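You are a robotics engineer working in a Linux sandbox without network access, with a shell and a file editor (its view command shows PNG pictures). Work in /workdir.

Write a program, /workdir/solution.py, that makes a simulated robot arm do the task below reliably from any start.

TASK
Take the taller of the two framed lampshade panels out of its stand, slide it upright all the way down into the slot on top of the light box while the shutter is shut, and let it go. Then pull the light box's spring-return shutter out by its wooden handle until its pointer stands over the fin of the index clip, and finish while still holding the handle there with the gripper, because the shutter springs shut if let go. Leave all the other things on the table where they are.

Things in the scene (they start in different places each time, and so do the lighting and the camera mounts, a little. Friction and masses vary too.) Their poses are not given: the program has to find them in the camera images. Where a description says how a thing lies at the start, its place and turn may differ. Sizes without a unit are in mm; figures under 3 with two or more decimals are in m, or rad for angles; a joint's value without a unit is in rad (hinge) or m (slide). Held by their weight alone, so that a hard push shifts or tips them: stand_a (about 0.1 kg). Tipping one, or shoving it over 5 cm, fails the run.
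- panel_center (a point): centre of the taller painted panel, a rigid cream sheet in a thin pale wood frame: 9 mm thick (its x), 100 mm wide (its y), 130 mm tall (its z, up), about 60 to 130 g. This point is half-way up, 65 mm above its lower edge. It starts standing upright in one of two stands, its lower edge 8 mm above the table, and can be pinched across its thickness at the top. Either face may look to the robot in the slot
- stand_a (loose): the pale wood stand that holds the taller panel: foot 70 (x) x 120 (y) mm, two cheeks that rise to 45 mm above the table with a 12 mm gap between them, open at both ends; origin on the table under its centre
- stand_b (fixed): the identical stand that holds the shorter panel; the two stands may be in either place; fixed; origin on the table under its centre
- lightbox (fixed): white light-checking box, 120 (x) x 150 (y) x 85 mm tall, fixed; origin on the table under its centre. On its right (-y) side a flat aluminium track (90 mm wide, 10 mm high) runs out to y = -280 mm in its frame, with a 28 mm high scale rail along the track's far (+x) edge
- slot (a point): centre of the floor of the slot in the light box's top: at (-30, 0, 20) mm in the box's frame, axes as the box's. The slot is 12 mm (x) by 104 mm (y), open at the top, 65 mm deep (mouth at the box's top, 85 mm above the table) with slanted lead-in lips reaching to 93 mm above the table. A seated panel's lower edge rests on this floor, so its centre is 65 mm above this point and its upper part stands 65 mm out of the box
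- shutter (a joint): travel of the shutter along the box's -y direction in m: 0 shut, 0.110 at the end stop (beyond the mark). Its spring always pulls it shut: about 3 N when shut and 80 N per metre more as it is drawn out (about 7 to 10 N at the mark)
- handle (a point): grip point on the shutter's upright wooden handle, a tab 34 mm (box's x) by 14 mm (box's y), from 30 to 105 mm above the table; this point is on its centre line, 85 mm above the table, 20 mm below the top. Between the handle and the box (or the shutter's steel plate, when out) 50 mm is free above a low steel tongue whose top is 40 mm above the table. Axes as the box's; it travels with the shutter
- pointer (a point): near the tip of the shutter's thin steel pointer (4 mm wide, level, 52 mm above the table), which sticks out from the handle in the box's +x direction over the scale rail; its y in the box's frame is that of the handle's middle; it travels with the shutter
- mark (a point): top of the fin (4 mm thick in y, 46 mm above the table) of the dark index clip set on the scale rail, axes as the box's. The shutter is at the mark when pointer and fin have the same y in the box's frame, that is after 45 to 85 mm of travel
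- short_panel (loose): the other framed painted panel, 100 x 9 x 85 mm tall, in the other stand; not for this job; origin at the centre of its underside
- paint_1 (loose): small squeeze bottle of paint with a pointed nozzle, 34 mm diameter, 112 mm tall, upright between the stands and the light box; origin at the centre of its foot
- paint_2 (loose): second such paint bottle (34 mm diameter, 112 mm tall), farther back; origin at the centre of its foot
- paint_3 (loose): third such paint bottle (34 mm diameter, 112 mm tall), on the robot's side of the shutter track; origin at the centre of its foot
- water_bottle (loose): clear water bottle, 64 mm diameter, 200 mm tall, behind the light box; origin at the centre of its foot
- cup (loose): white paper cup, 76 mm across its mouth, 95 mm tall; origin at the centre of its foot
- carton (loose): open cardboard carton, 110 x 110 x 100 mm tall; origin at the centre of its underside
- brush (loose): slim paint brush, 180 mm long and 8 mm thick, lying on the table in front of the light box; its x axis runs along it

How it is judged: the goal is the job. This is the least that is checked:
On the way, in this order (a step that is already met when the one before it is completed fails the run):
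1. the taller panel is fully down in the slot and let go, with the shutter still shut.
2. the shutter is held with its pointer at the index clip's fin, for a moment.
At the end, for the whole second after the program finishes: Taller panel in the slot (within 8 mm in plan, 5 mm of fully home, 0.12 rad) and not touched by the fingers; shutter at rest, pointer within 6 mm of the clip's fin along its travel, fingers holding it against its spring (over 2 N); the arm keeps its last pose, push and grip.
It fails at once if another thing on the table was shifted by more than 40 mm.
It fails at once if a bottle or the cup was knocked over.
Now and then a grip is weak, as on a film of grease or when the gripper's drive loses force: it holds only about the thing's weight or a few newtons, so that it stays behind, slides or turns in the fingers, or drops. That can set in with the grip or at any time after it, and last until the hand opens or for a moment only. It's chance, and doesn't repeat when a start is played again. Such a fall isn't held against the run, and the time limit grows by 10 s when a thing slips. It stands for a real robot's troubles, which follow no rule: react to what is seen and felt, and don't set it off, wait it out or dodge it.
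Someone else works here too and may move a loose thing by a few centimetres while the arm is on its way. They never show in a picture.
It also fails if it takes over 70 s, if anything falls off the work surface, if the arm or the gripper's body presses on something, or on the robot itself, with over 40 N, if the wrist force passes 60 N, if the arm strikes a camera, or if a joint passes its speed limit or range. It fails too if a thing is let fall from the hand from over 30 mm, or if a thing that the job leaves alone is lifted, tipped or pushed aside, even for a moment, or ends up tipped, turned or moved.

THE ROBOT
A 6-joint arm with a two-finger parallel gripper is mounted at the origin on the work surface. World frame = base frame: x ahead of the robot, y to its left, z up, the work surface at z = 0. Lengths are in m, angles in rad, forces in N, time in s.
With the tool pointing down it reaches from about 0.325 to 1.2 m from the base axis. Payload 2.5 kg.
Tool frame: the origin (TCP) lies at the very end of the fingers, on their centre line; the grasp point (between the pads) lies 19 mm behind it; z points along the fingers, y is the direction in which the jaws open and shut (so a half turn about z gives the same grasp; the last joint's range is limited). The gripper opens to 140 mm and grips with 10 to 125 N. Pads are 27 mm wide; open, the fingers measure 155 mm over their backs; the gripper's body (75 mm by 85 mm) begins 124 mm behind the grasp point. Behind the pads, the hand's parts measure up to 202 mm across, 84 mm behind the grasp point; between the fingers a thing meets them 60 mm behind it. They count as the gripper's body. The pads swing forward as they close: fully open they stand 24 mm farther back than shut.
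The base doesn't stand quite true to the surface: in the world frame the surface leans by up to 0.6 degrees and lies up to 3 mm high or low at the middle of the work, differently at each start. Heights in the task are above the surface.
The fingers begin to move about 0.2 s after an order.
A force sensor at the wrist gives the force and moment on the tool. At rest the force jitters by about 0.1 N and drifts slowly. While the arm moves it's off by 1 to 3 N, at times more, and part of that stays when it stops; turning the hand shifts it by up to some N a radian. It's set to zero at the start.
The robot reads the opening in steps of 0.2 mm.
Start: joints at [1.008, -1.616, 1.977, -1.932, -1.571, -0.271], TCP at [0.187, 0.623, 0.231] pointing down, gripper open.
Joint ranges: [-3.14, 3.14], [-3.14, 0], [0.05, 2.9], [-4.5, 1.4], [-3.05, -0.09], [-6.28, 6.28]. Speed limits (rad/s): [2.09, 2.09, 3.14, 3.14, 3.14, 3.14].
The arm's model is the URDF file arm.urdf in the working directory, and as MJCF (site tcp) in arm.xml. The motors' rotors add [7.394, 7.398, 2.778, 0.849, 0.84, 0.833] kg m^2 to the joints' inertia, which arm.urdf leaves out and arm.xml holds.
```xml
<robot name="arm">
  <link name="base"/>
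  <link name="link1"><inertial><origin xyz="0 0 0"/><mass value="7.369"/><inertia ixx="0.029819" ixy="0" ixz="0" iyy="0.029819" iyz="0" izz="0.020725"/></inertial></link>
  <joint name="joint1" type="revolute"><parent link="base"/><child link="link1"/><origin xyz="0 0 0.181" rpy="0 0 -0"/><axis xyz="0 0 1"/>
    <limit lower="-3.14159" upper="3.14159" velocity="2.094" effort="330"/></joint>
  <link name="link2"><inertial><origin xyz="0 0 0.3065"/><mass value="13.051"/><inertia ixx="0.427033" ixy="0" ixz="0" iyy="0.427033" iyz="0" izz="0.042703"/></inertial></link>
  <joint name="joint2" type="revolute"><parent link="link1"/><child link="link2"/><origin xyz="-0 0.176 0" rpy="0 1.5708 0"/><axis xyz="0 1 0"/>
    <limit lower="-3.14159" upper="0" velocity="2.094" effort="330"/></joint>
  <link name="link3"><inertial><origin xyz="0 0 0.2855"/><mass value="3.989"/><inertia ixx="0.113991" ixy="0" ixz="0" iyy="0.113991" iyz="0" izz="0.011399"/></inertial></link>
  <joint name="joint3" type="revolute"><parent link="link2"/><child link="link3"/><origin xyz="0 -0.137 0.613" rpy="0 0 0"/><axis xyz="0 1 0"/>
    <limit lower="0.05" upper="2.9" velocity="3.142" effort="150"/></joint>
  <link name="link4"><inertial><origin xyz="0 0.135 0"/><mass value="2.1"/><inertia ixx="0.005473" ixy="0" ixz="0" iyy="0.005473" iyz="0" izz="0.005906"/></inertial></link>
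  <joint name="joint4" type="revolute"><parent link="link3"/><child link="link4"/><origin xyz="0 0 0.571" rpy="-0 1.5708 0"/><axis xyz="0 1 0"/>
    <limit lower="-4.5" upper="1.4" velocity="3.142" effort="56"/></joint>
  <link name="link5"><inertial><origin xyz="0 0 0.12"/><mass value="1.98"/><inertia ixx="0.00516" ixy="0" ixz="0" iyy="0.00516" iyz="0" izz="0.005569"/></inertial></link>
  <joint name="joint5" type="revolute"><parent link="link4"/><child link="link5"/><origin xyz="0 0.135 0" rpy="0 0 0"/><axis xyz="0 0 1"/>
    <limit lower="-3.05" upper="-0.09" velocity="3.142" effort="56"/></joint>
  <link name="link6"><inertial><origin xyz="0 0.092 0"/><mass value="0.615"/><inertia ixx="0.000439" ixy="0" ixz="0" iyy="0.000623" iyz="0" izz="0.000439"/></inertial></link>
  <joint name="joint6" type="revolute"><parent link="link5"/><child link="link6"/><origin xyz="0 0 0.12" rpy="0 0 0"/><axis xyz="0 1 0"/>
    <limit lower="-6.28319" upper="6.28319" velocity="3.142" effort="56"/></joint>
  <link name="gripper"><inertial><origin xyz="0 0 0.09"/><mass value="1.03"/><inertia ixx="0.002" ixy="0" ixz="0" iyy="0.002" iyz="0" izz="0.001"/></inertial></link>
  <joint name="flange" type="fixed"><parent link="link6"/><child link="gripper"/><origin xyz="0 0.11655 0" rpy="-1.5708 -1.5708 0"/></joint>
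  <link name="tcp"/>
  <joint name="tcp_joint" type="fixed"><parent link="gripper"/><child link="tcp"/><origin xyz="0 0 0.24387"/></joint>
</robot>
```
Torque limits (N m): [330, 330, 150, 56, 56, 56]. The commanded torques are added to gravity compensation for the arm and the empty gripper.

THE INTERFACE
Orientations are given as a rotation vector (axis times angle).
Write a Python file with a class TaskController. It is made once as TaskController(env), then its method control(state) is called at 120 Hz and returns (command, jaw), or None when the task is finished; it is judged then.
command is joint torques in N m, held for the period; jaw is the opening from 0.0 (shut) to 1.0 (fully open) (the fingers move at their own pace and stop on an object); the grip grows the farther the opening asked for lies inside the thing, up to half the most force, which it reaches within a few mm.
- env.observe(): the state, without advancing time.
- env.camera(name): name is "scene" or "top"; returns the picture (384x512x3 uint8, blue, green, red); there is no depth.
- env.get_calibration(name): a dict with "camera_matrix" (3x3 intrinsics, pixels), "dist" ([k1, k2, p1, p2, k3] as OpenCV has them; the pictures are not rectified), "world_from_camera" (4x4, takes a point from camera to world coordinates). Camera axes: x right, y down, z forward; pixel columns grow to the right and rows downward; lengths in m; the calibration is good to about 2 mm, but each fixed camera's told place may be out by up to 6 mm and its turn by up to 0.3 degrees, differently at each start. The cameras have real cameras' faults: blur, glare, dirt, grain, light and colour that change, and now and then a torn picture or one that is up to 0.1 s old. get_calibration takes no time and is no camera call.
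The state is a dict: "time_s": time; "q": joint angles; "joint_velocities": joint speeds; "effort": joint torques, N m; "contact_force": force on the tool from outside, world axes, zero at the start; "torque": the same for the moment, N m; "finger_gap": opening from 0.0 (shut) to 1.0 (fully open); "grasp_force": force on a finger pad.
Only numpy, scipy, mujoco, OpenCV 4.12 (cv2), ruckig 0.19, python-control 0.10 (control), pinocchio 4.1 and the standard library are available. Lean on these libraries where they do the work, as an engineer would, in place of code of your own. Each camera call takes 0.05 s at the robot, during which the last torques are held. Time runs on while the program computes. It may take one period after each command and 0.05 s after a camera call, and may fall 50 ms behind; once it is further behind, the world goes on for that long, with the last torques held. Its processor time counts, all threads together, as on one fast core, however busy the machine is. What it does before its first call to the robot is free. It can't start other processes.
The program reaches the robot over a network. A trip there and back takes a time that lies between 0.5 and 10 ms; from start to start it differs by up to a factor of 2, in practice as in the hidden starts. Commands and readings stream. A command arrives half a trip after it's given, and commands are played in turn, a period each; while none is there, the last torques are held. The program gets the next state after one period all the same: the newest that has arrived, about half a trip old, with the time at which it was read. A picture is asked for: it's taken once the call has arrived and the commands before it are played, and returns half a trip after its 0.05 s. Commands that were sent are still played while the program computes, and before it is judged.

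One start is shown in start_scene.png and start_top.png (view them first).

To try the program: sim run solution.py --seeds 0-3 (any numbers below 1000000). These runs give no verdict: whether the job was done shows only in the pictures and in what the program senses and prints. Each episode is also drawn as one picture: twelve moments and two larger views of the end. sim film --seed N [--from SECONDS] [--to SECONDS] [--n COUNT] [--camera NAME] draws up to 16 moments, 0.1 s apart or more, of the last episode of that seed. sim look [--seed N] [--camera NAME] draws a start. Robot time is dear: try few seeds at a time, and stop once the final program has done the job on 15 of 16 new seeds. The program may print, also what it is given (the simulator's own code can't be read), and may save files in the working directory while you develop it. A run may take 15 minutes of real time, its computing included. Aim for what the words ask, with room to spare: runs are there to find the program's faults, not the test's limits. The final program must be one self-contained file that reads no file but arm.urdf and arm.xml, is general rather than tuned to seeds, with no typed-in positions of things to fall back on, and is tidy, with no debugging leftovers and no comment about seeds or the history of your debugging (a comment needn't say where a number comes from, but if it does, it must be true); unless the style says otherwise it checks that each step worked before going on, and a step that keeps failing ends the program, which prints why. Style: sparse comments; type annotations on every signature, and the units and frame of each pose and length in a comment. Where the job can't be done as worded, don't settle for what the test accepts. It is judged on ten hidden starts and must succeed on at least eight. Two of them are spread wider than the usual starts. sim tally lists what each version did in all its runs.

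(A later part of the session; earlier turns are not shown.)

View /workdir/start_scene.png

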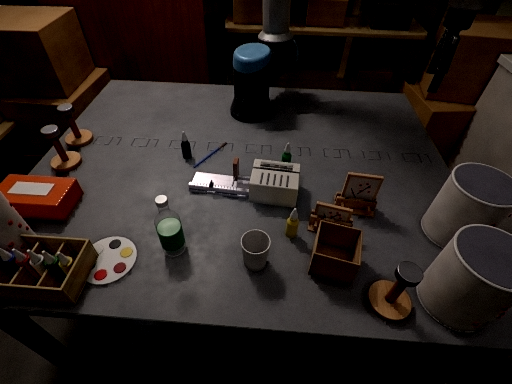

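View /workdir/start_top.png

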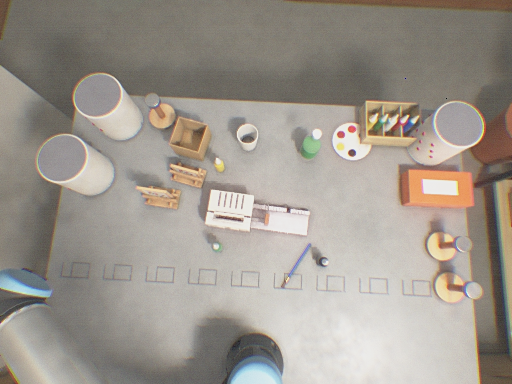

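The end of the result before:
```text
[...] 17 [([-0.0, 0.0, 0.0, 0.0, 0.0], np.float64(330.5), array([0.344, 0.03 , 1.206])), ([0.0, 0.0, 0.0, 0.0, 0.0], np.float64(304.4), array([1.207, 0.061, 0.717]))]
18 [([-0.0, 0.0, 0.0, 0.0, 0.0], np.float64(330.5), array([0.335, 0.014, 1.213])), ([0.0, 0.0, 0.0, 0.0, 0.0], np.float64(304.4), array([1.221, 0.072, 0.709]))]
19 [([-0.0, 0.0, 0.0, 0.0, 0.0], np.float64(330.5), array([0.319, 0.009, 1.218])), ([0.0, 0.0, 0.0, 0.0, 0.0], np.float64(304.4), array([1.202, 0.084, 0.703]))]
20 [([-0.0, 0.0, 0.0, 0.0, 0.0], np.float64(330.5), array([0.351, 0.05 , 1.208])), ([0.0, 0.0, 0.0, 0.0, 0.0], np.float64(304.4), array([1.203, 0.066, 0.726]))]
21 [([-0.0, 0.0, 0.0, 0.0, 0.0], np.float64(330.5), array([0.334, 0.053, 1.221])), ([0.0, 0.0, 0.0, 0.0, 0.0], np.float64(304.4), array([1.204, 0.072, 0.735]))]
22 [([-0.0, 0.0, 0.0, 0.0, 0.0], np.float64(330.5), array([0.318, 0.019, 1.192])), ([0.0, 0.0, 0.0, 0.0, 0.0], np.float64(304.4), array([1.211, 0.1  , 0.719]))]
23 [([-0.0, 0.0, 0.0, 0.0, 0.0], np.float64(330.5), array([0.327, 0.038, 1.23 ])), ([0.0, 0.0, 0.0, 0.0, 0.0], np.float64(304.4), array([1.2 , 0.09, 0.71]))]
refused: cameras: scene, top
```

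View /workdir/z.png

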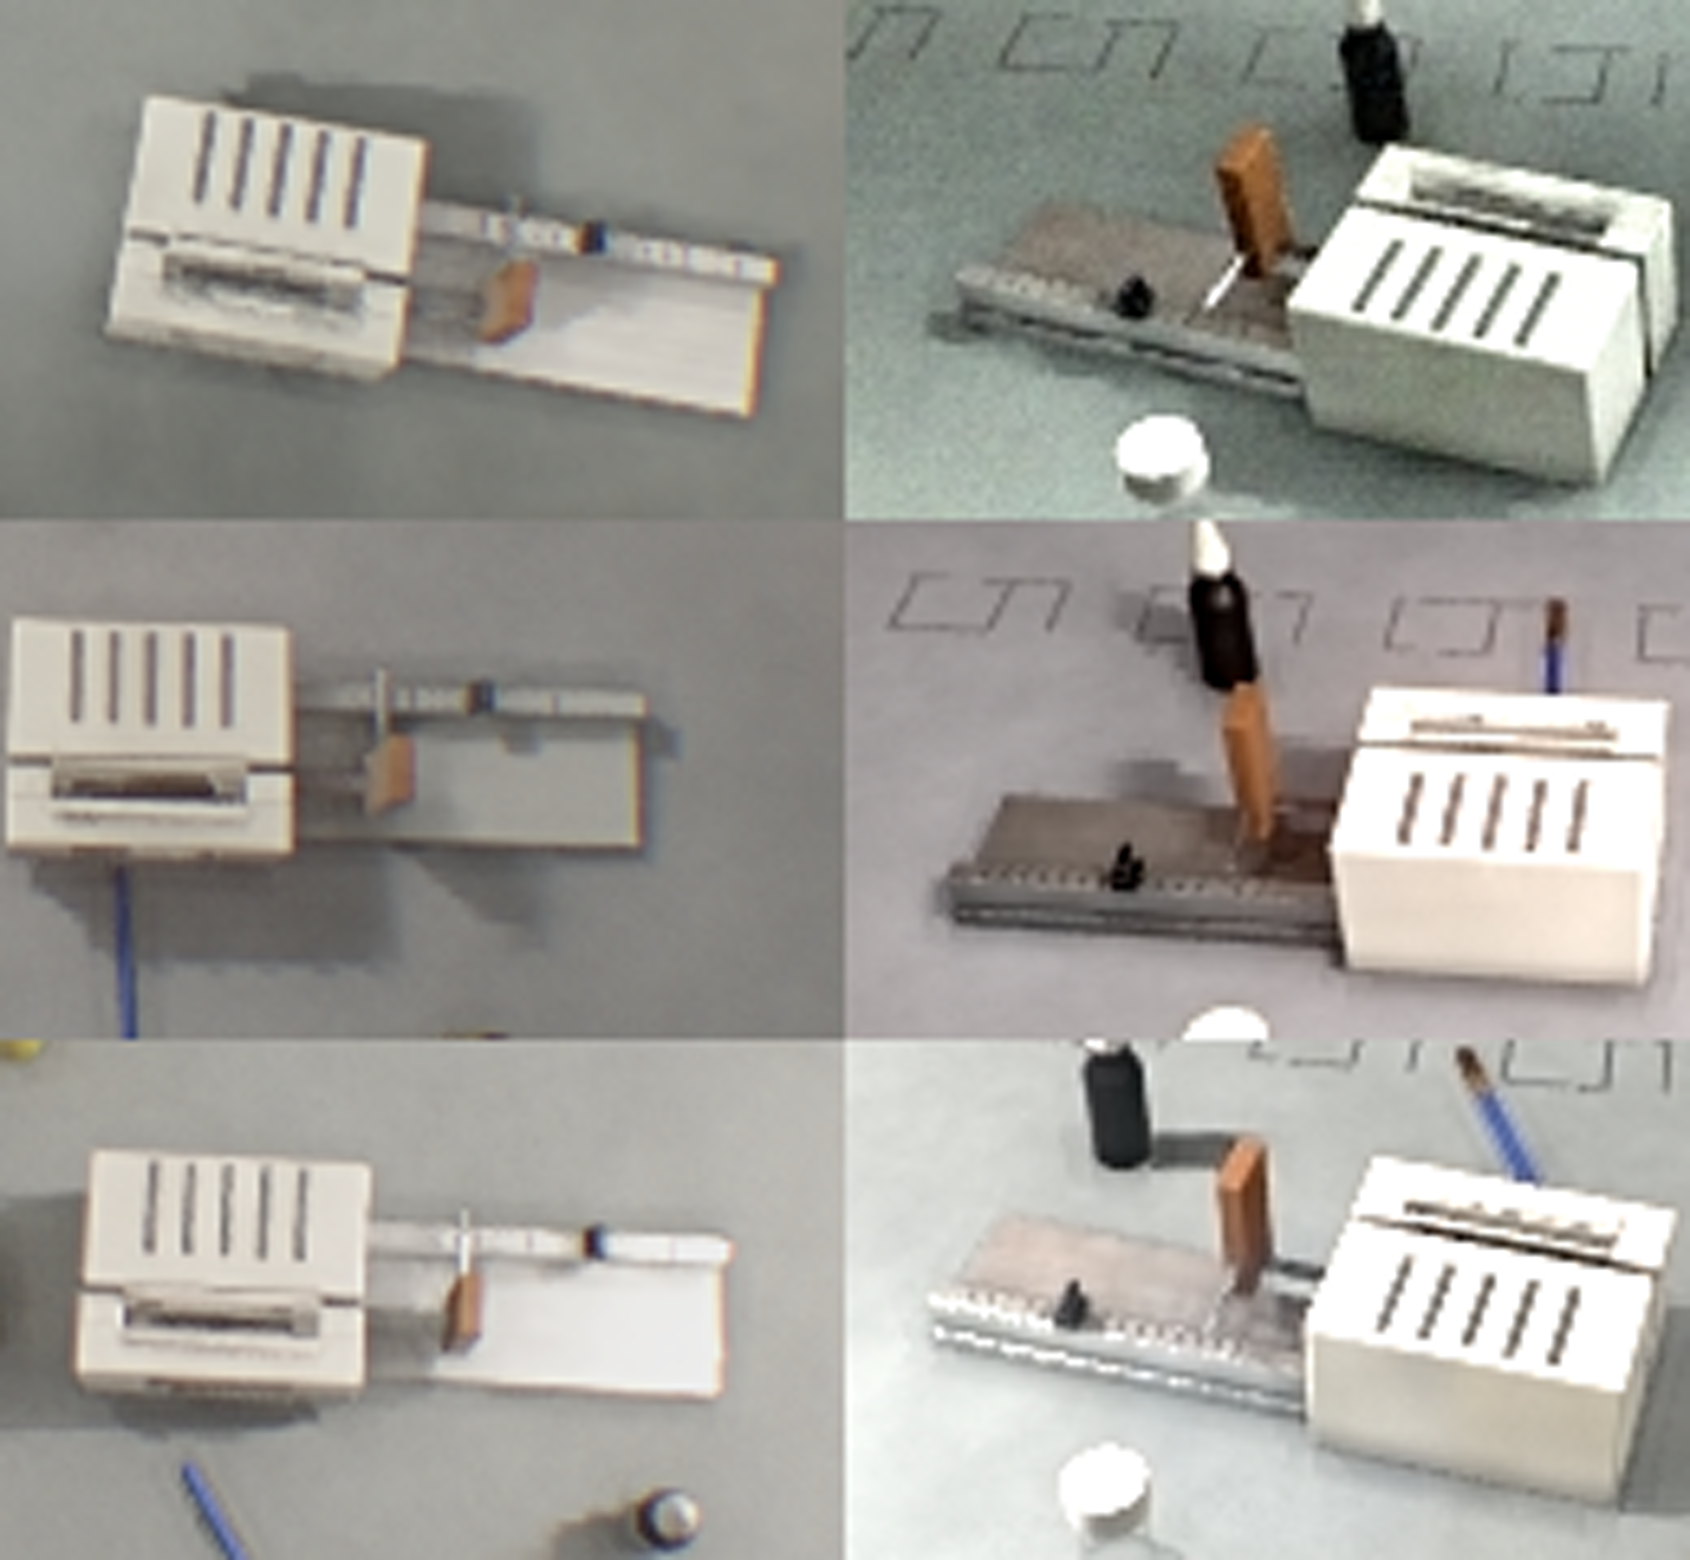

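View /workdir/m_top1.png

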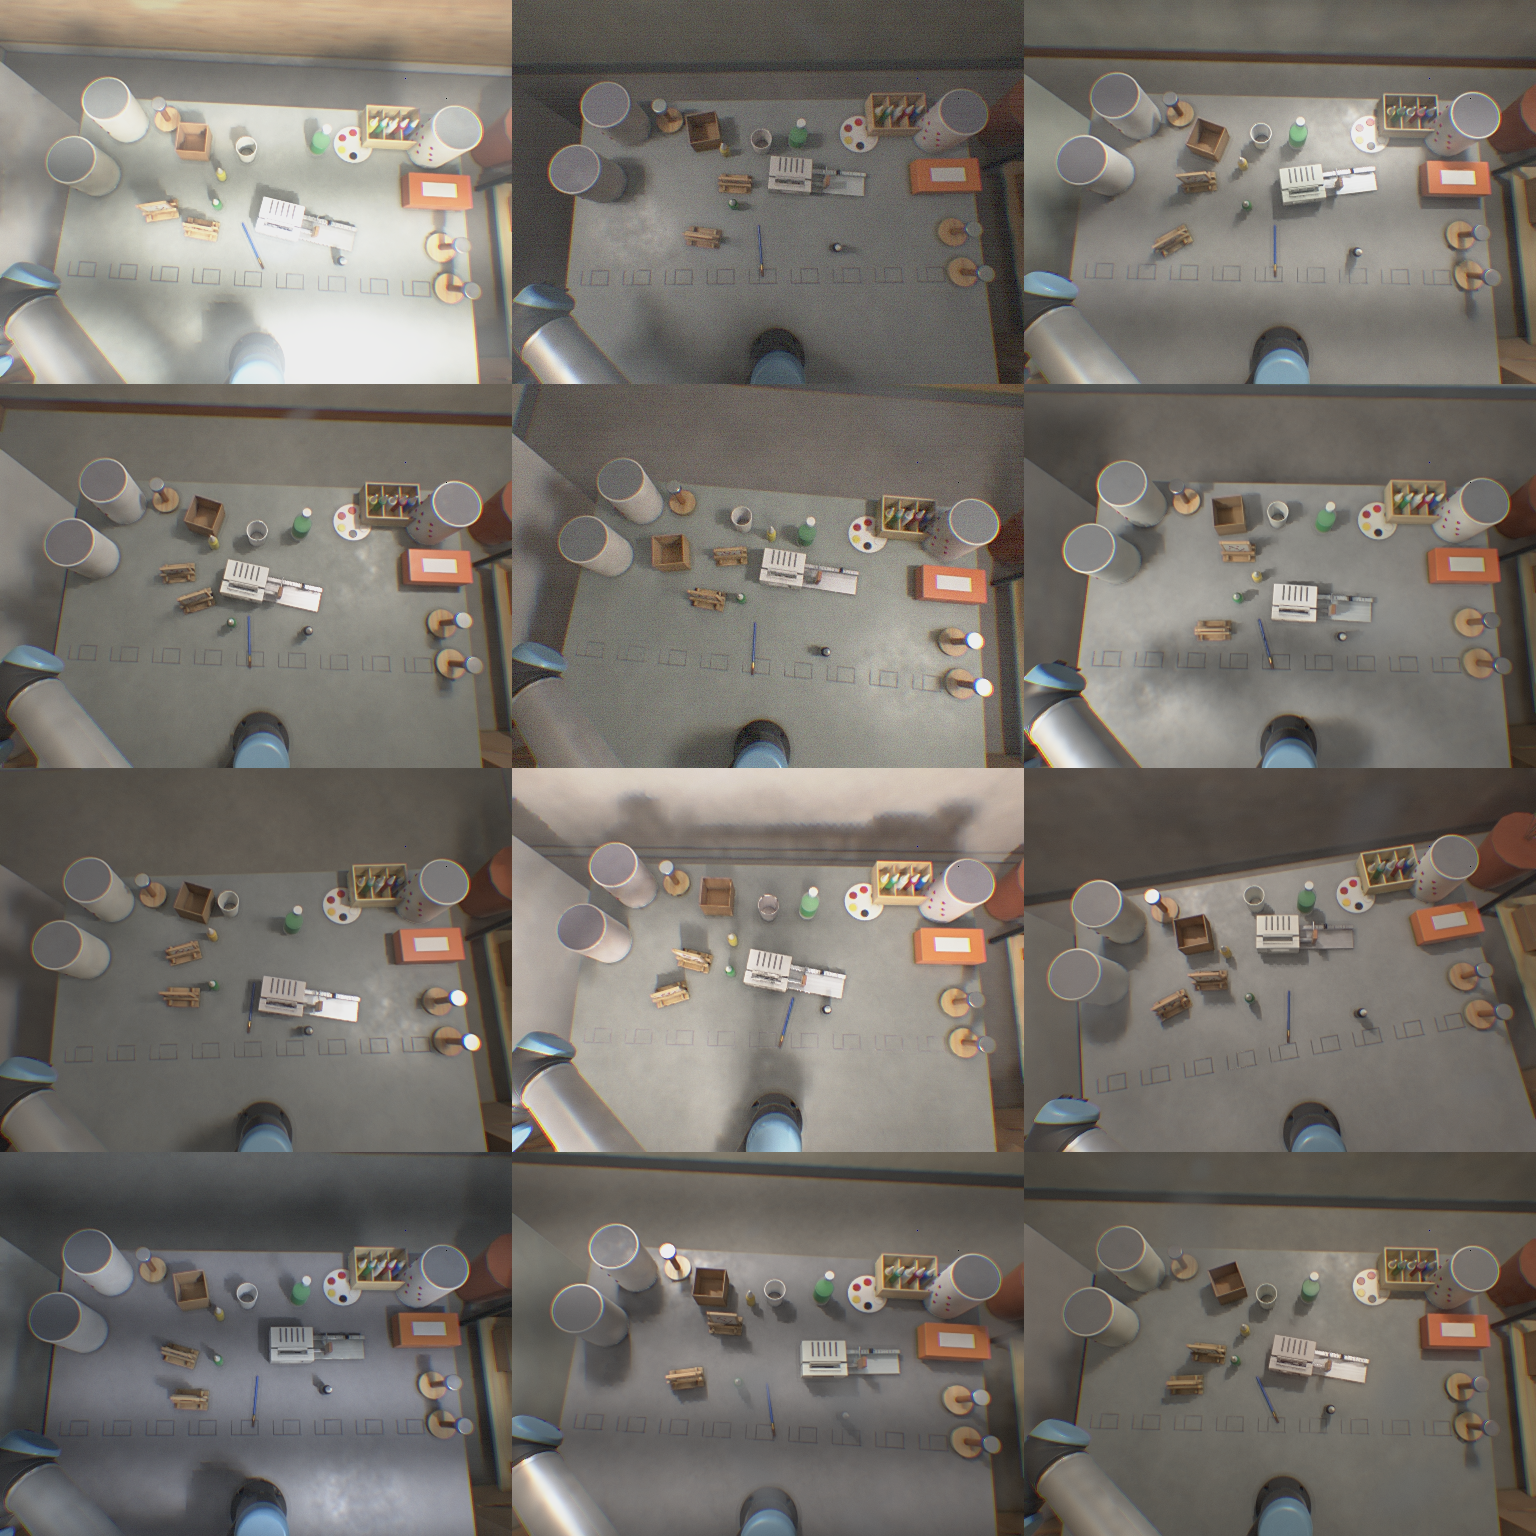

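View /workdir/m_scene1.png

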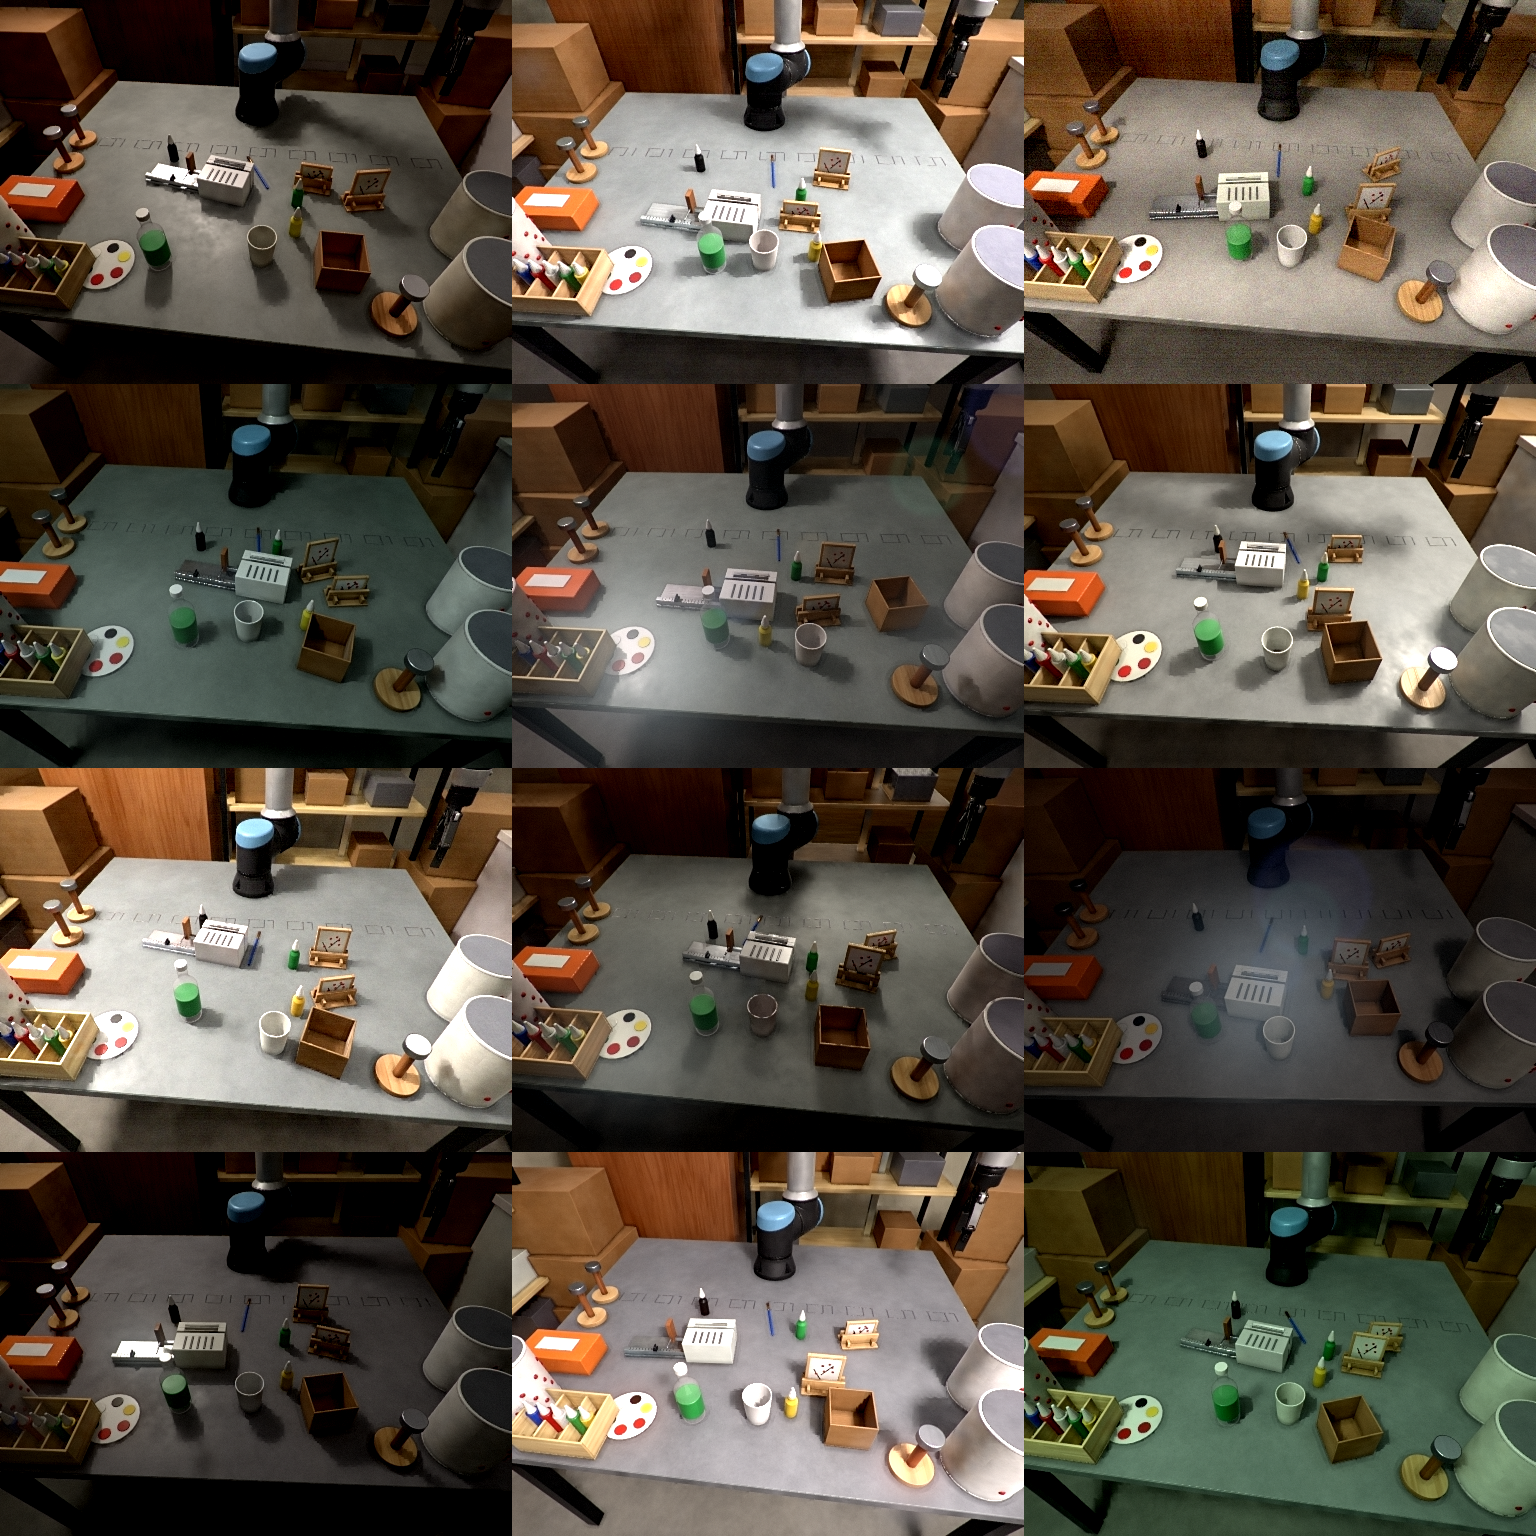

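```bash
cd /workdir; python -c "
import cv2,pickle,numpy as np
def av(i,c): return np.mean(pickle.load(open(f'data/s{i}.pkl','rb'))['img'][c],0).astype(np.uint8)
R=[]
for i,(a,b) in {1:((120,165),(280,155)),5:((130,170),(280,140)),10:((120,170),(280,160)),22:((140,160),(270,160))}.items():
  R.append(np.hstack([av(i,'top')[a[1]:a[1]+80,a[0]:a[0]+120],av(i,'scene')[b[1]:b[1]+80,b[0]:b[0]+120]]))
cv2.imwrite('z.png',cv2.resize(np.vstack(R),None,fx=6,fy=6,interpolation=cv2.INTER_CUBIC))
"
```

View /workdir/z.png

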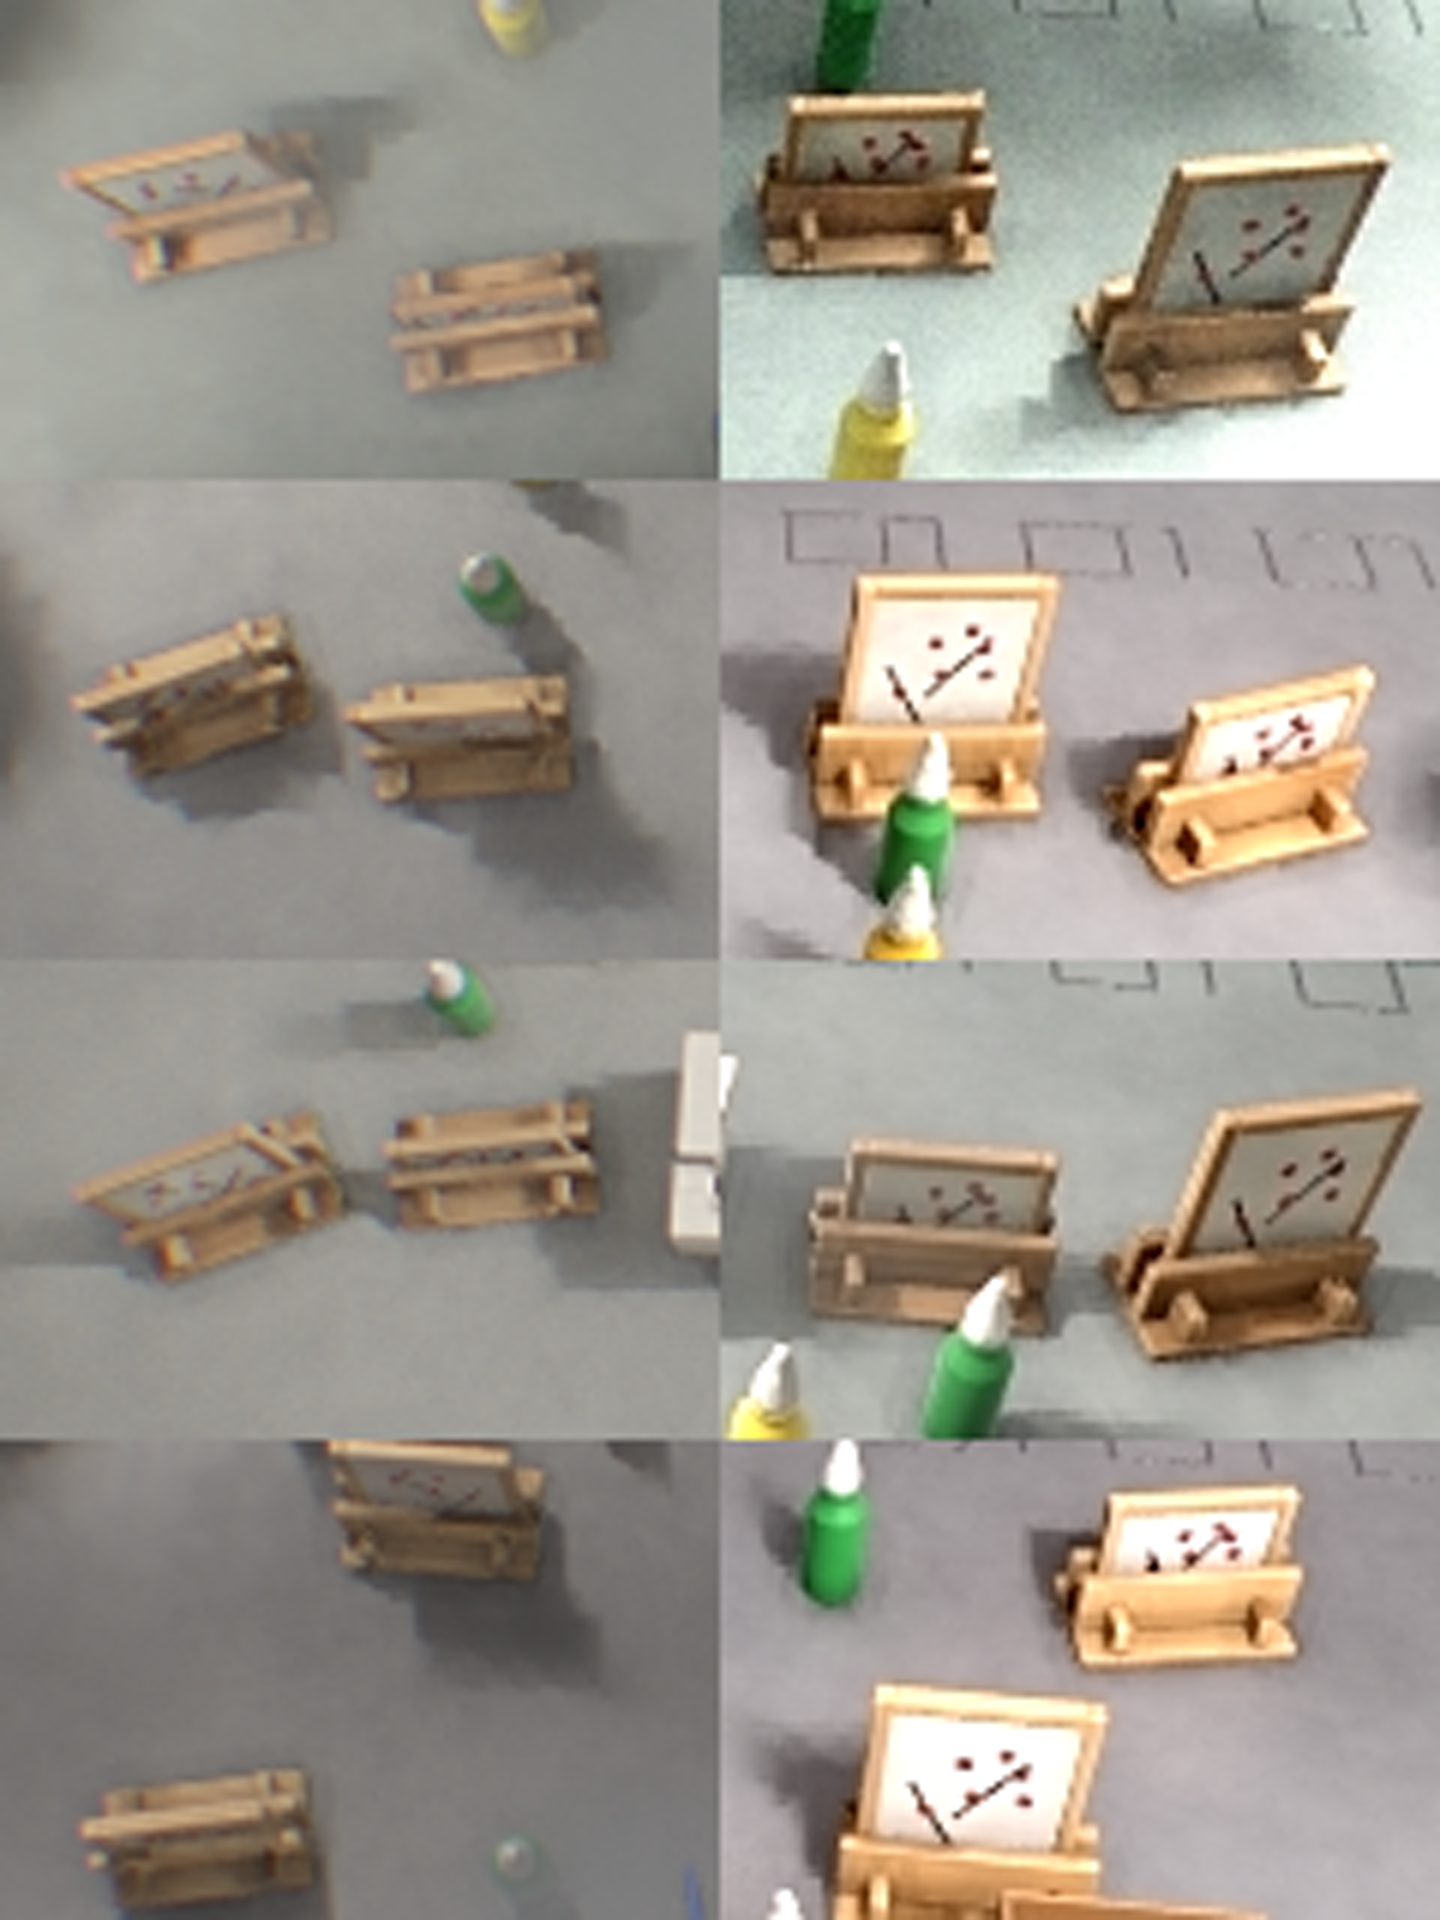

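```bash
cd /workdir; cat > dev/common.py <<'E'
import pickle,cv2,numpy as np
def load(i):
    d=pickle.load(open(f'/workdir/data/s{i}.pkl','rb'))
    return {c:np.median(d['img'][c],0).astype(np.float32) for c in d['img']},d['cal']
def proj(cal,P):
    T=cal['world_from_camera'];p=(P-T[:3,3])@T[:3,:3];p=p@cal['camera_matrix'].T;return p[...,:2]/p[...,2:]
def Rz(a): return np.array([[np.cos(a),-np.sin(a),0],[np.sin(a),np.cos(a),0],[0,0,1]])
def samp(im,cal,P):
    uv=proj(cal,P).astype(np.float32);return cv2.remap(im,uv[...,0],uv[...,1],cv2.INTER_CUBIC)
def grid(x0,x1,y0,y1,s,z):
    X,Y=np.meshgrid(np.arange(x0,x1+1e-9,s),np.arange(y0,y1+1e-9,s),indexing='ij');return np.stack([X,Y,0*X+z],-1)
E
cat > dev/geo.py <<'E'
import sys;sys.path.insert(0,'dev')
from common import *
from scipy.optimize import minimize
def tmpl(P):
    x,y=P[...,0],P[...,1];t=np.where((abs(x)<.06)&(abs(y)<.075),1.,.4)
    t[(abs(x-.03)<.025)&(abs(y)<.045)&(abs((y+.01)%.02-.01)<.002)]=0
    t[(abs(x+.03)<.006)&(abs(y)<.052)]=.3
    return t.astype(np.float32)
G=grid(-.072,.072,-.087,.087,.003,0);g=grid(-.068,.068,-.083,.083,.001,.085);tg=cv2.GaussianBlur(tmpl(g),(0,0),2)
out={}
acc={}
for i in range(24):
    im,cal=load(i);out[i]={}
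    for c in im:
        gr=im[c][...,1].copy()
        if c=='top':
            R=samp(gr,cal[c],grid(.3,.9,-.4,.3,.003,.085));best=(0,)
            for a in np.arange(-.6,.6,.04):
                r=cv2.matchTemplate(R,cv2.GaussianBlur(tmpl(G@Rz(a)),(0,0),.8),cv2.TM_CCOEFF_NORMED);k=np.unravel_index(r.argmax(),r.shape)
                best=max(best,(r.max(),.3+.072+k[0]*.003,-.4+.087+k[1]*.003,a))
            out[i]['c']=best
    for c in('top','scene'):
        gr=im[c][...,1].copy()
        f=lambda p:-np.corrcoef(samp(gr,cal[c],g@Rz(p[2]).T+[p[0],p[1],0]).ravel(),tg.ravel())[0,1]
        p0=np.array(best[1:])
        p0=min((p0+[a,b,0] for a in np.arange(-.016,.017,.004) for b in np.arange(-.016,.017,.004)),key=f)
        r=minimize(f,p0,method='Nelder-Mead',options=dict(initial_simplex=np.vstack([p0,p0+np.diag([.002,.002,.02])]),xatol=1e-4));out[i][c]=r.x
        p=r.x
        for z in(.085,.028,.105):
            a=samp(im[c],cal[c],grid(-.09,.09,-.3,.1,.0005/1.5,z)@Rz(p[2]).T+[p[0],p[1],0]);acc[c,z]=acc.get((c,z),0)+a/a.mean()
    print(i,round(best[0],2),out[i]['top'].round(3),((out[i]['scene']-out[i]['top'])*1000).round(1))
pickle.dump(out,open('data/box.pkl','wb'))
def fin(a):
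    a=(a/np.percentile(a,99.7)*255).clip(0,255).astype(np.uint8)
    for k in range(0,a.shape[1],60): cv2.line(a,(k,0),(k,10),(0,0,255));cv2.putText(a,str(k//3-300),(k,22),0,.35,(0,0,255))
    for k in range(30,a.shape[0],60): cv2.line(a,(0,k),(10,k),(0,0,255));cv2.putText(a,str(k//3-90),(12,k),0,.35,(0,0,255))
    return a
cv2.imwrite('z.png',np.vstack([fin(acc[k]) for k in[('top',.085),('top',.028),('scene',.085)]]))
E
python dev/geo.py
```

View /workdir/z.png

```text
0 0.85 [ 0.496 -0.051  0.177] [11.6 -8.4  4.2]
1 0.88 [ 0.522 -0.106 -0.202] [-16.3  -3.7   3.9]
2 0.86 [ 0.474 -0.108 -0.173] [-0.9  4.4  8.6]
3 0.74 [ 0.573 -0.009 -0.168] [-4.3  0.2  0.1]
4 0.85 [ 0.627  0.012 -0.095] [ 2.5 -2.  11.3]
5 0.8 [ 0.497 -0.054 -0.011] [5.9 4.6 4.6]
6 0.84 [ 0.535 -0.052  0.116] [ 22.1   5.2 -10.8]
7 0.78 [ 0.651  0.005 -0.048] [0.9 1.1 0.6]
8 0.8 [ 0.589 -0.134  0.098] [-8.   0.8  5.7]
9 0.84 [ 0.631  0.029 -0.106] [-4.3  3.3 -3.2]
10 0.85 [ 0.54   0.026 -0.123] [ 5.8 -1.8 -3.8]
11 0.83 [ 0.498 -0.046 -0.145] [ 2.2  4.7 -0.7]
12 0.7 [ 0.476 -0.053 -0.182] [ 7.7 -2.7 -7.6]
13 0.85 [ 0.631 -0.053 -0.1  ] [-6.  -1.6 -3.6]
14 0.75 [ 0.584 -0.058  0.153] [ 1.1 -2.7 -3.9]
15 0.83 [ 0.54   0.078 -0.178] [ 5.3 -2.5  2. ]
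16 0.86 [ 0.617 -0.018 -0.055] [ 7.  10.2 -0.2]
17 0.89 [ 0.466 -0.007 -0.057] [11.7 -6.3  5.5]
18 0.77 [ 0.453 -0.071 -0.166] [-6.8 -4.2 -5.3]
19 0.83 [ 0.514  0.037 -0.17 ] [ 5.1  1.7 -7.8]
20 0.82 [ 0.691  0.002 -0.165] [-11.1  -5.8  -4.8]
21 0.81 [ 0.559 -0.122  0.013] [-0.5  2.3 -2.8]
22 0.84 [ 0.528 -0.161  0.055] [-2.9  6.6 11.5]
23 0.71 [ 0.514 -0.026 -0.157] [-5.4  7.3  2.4]
```

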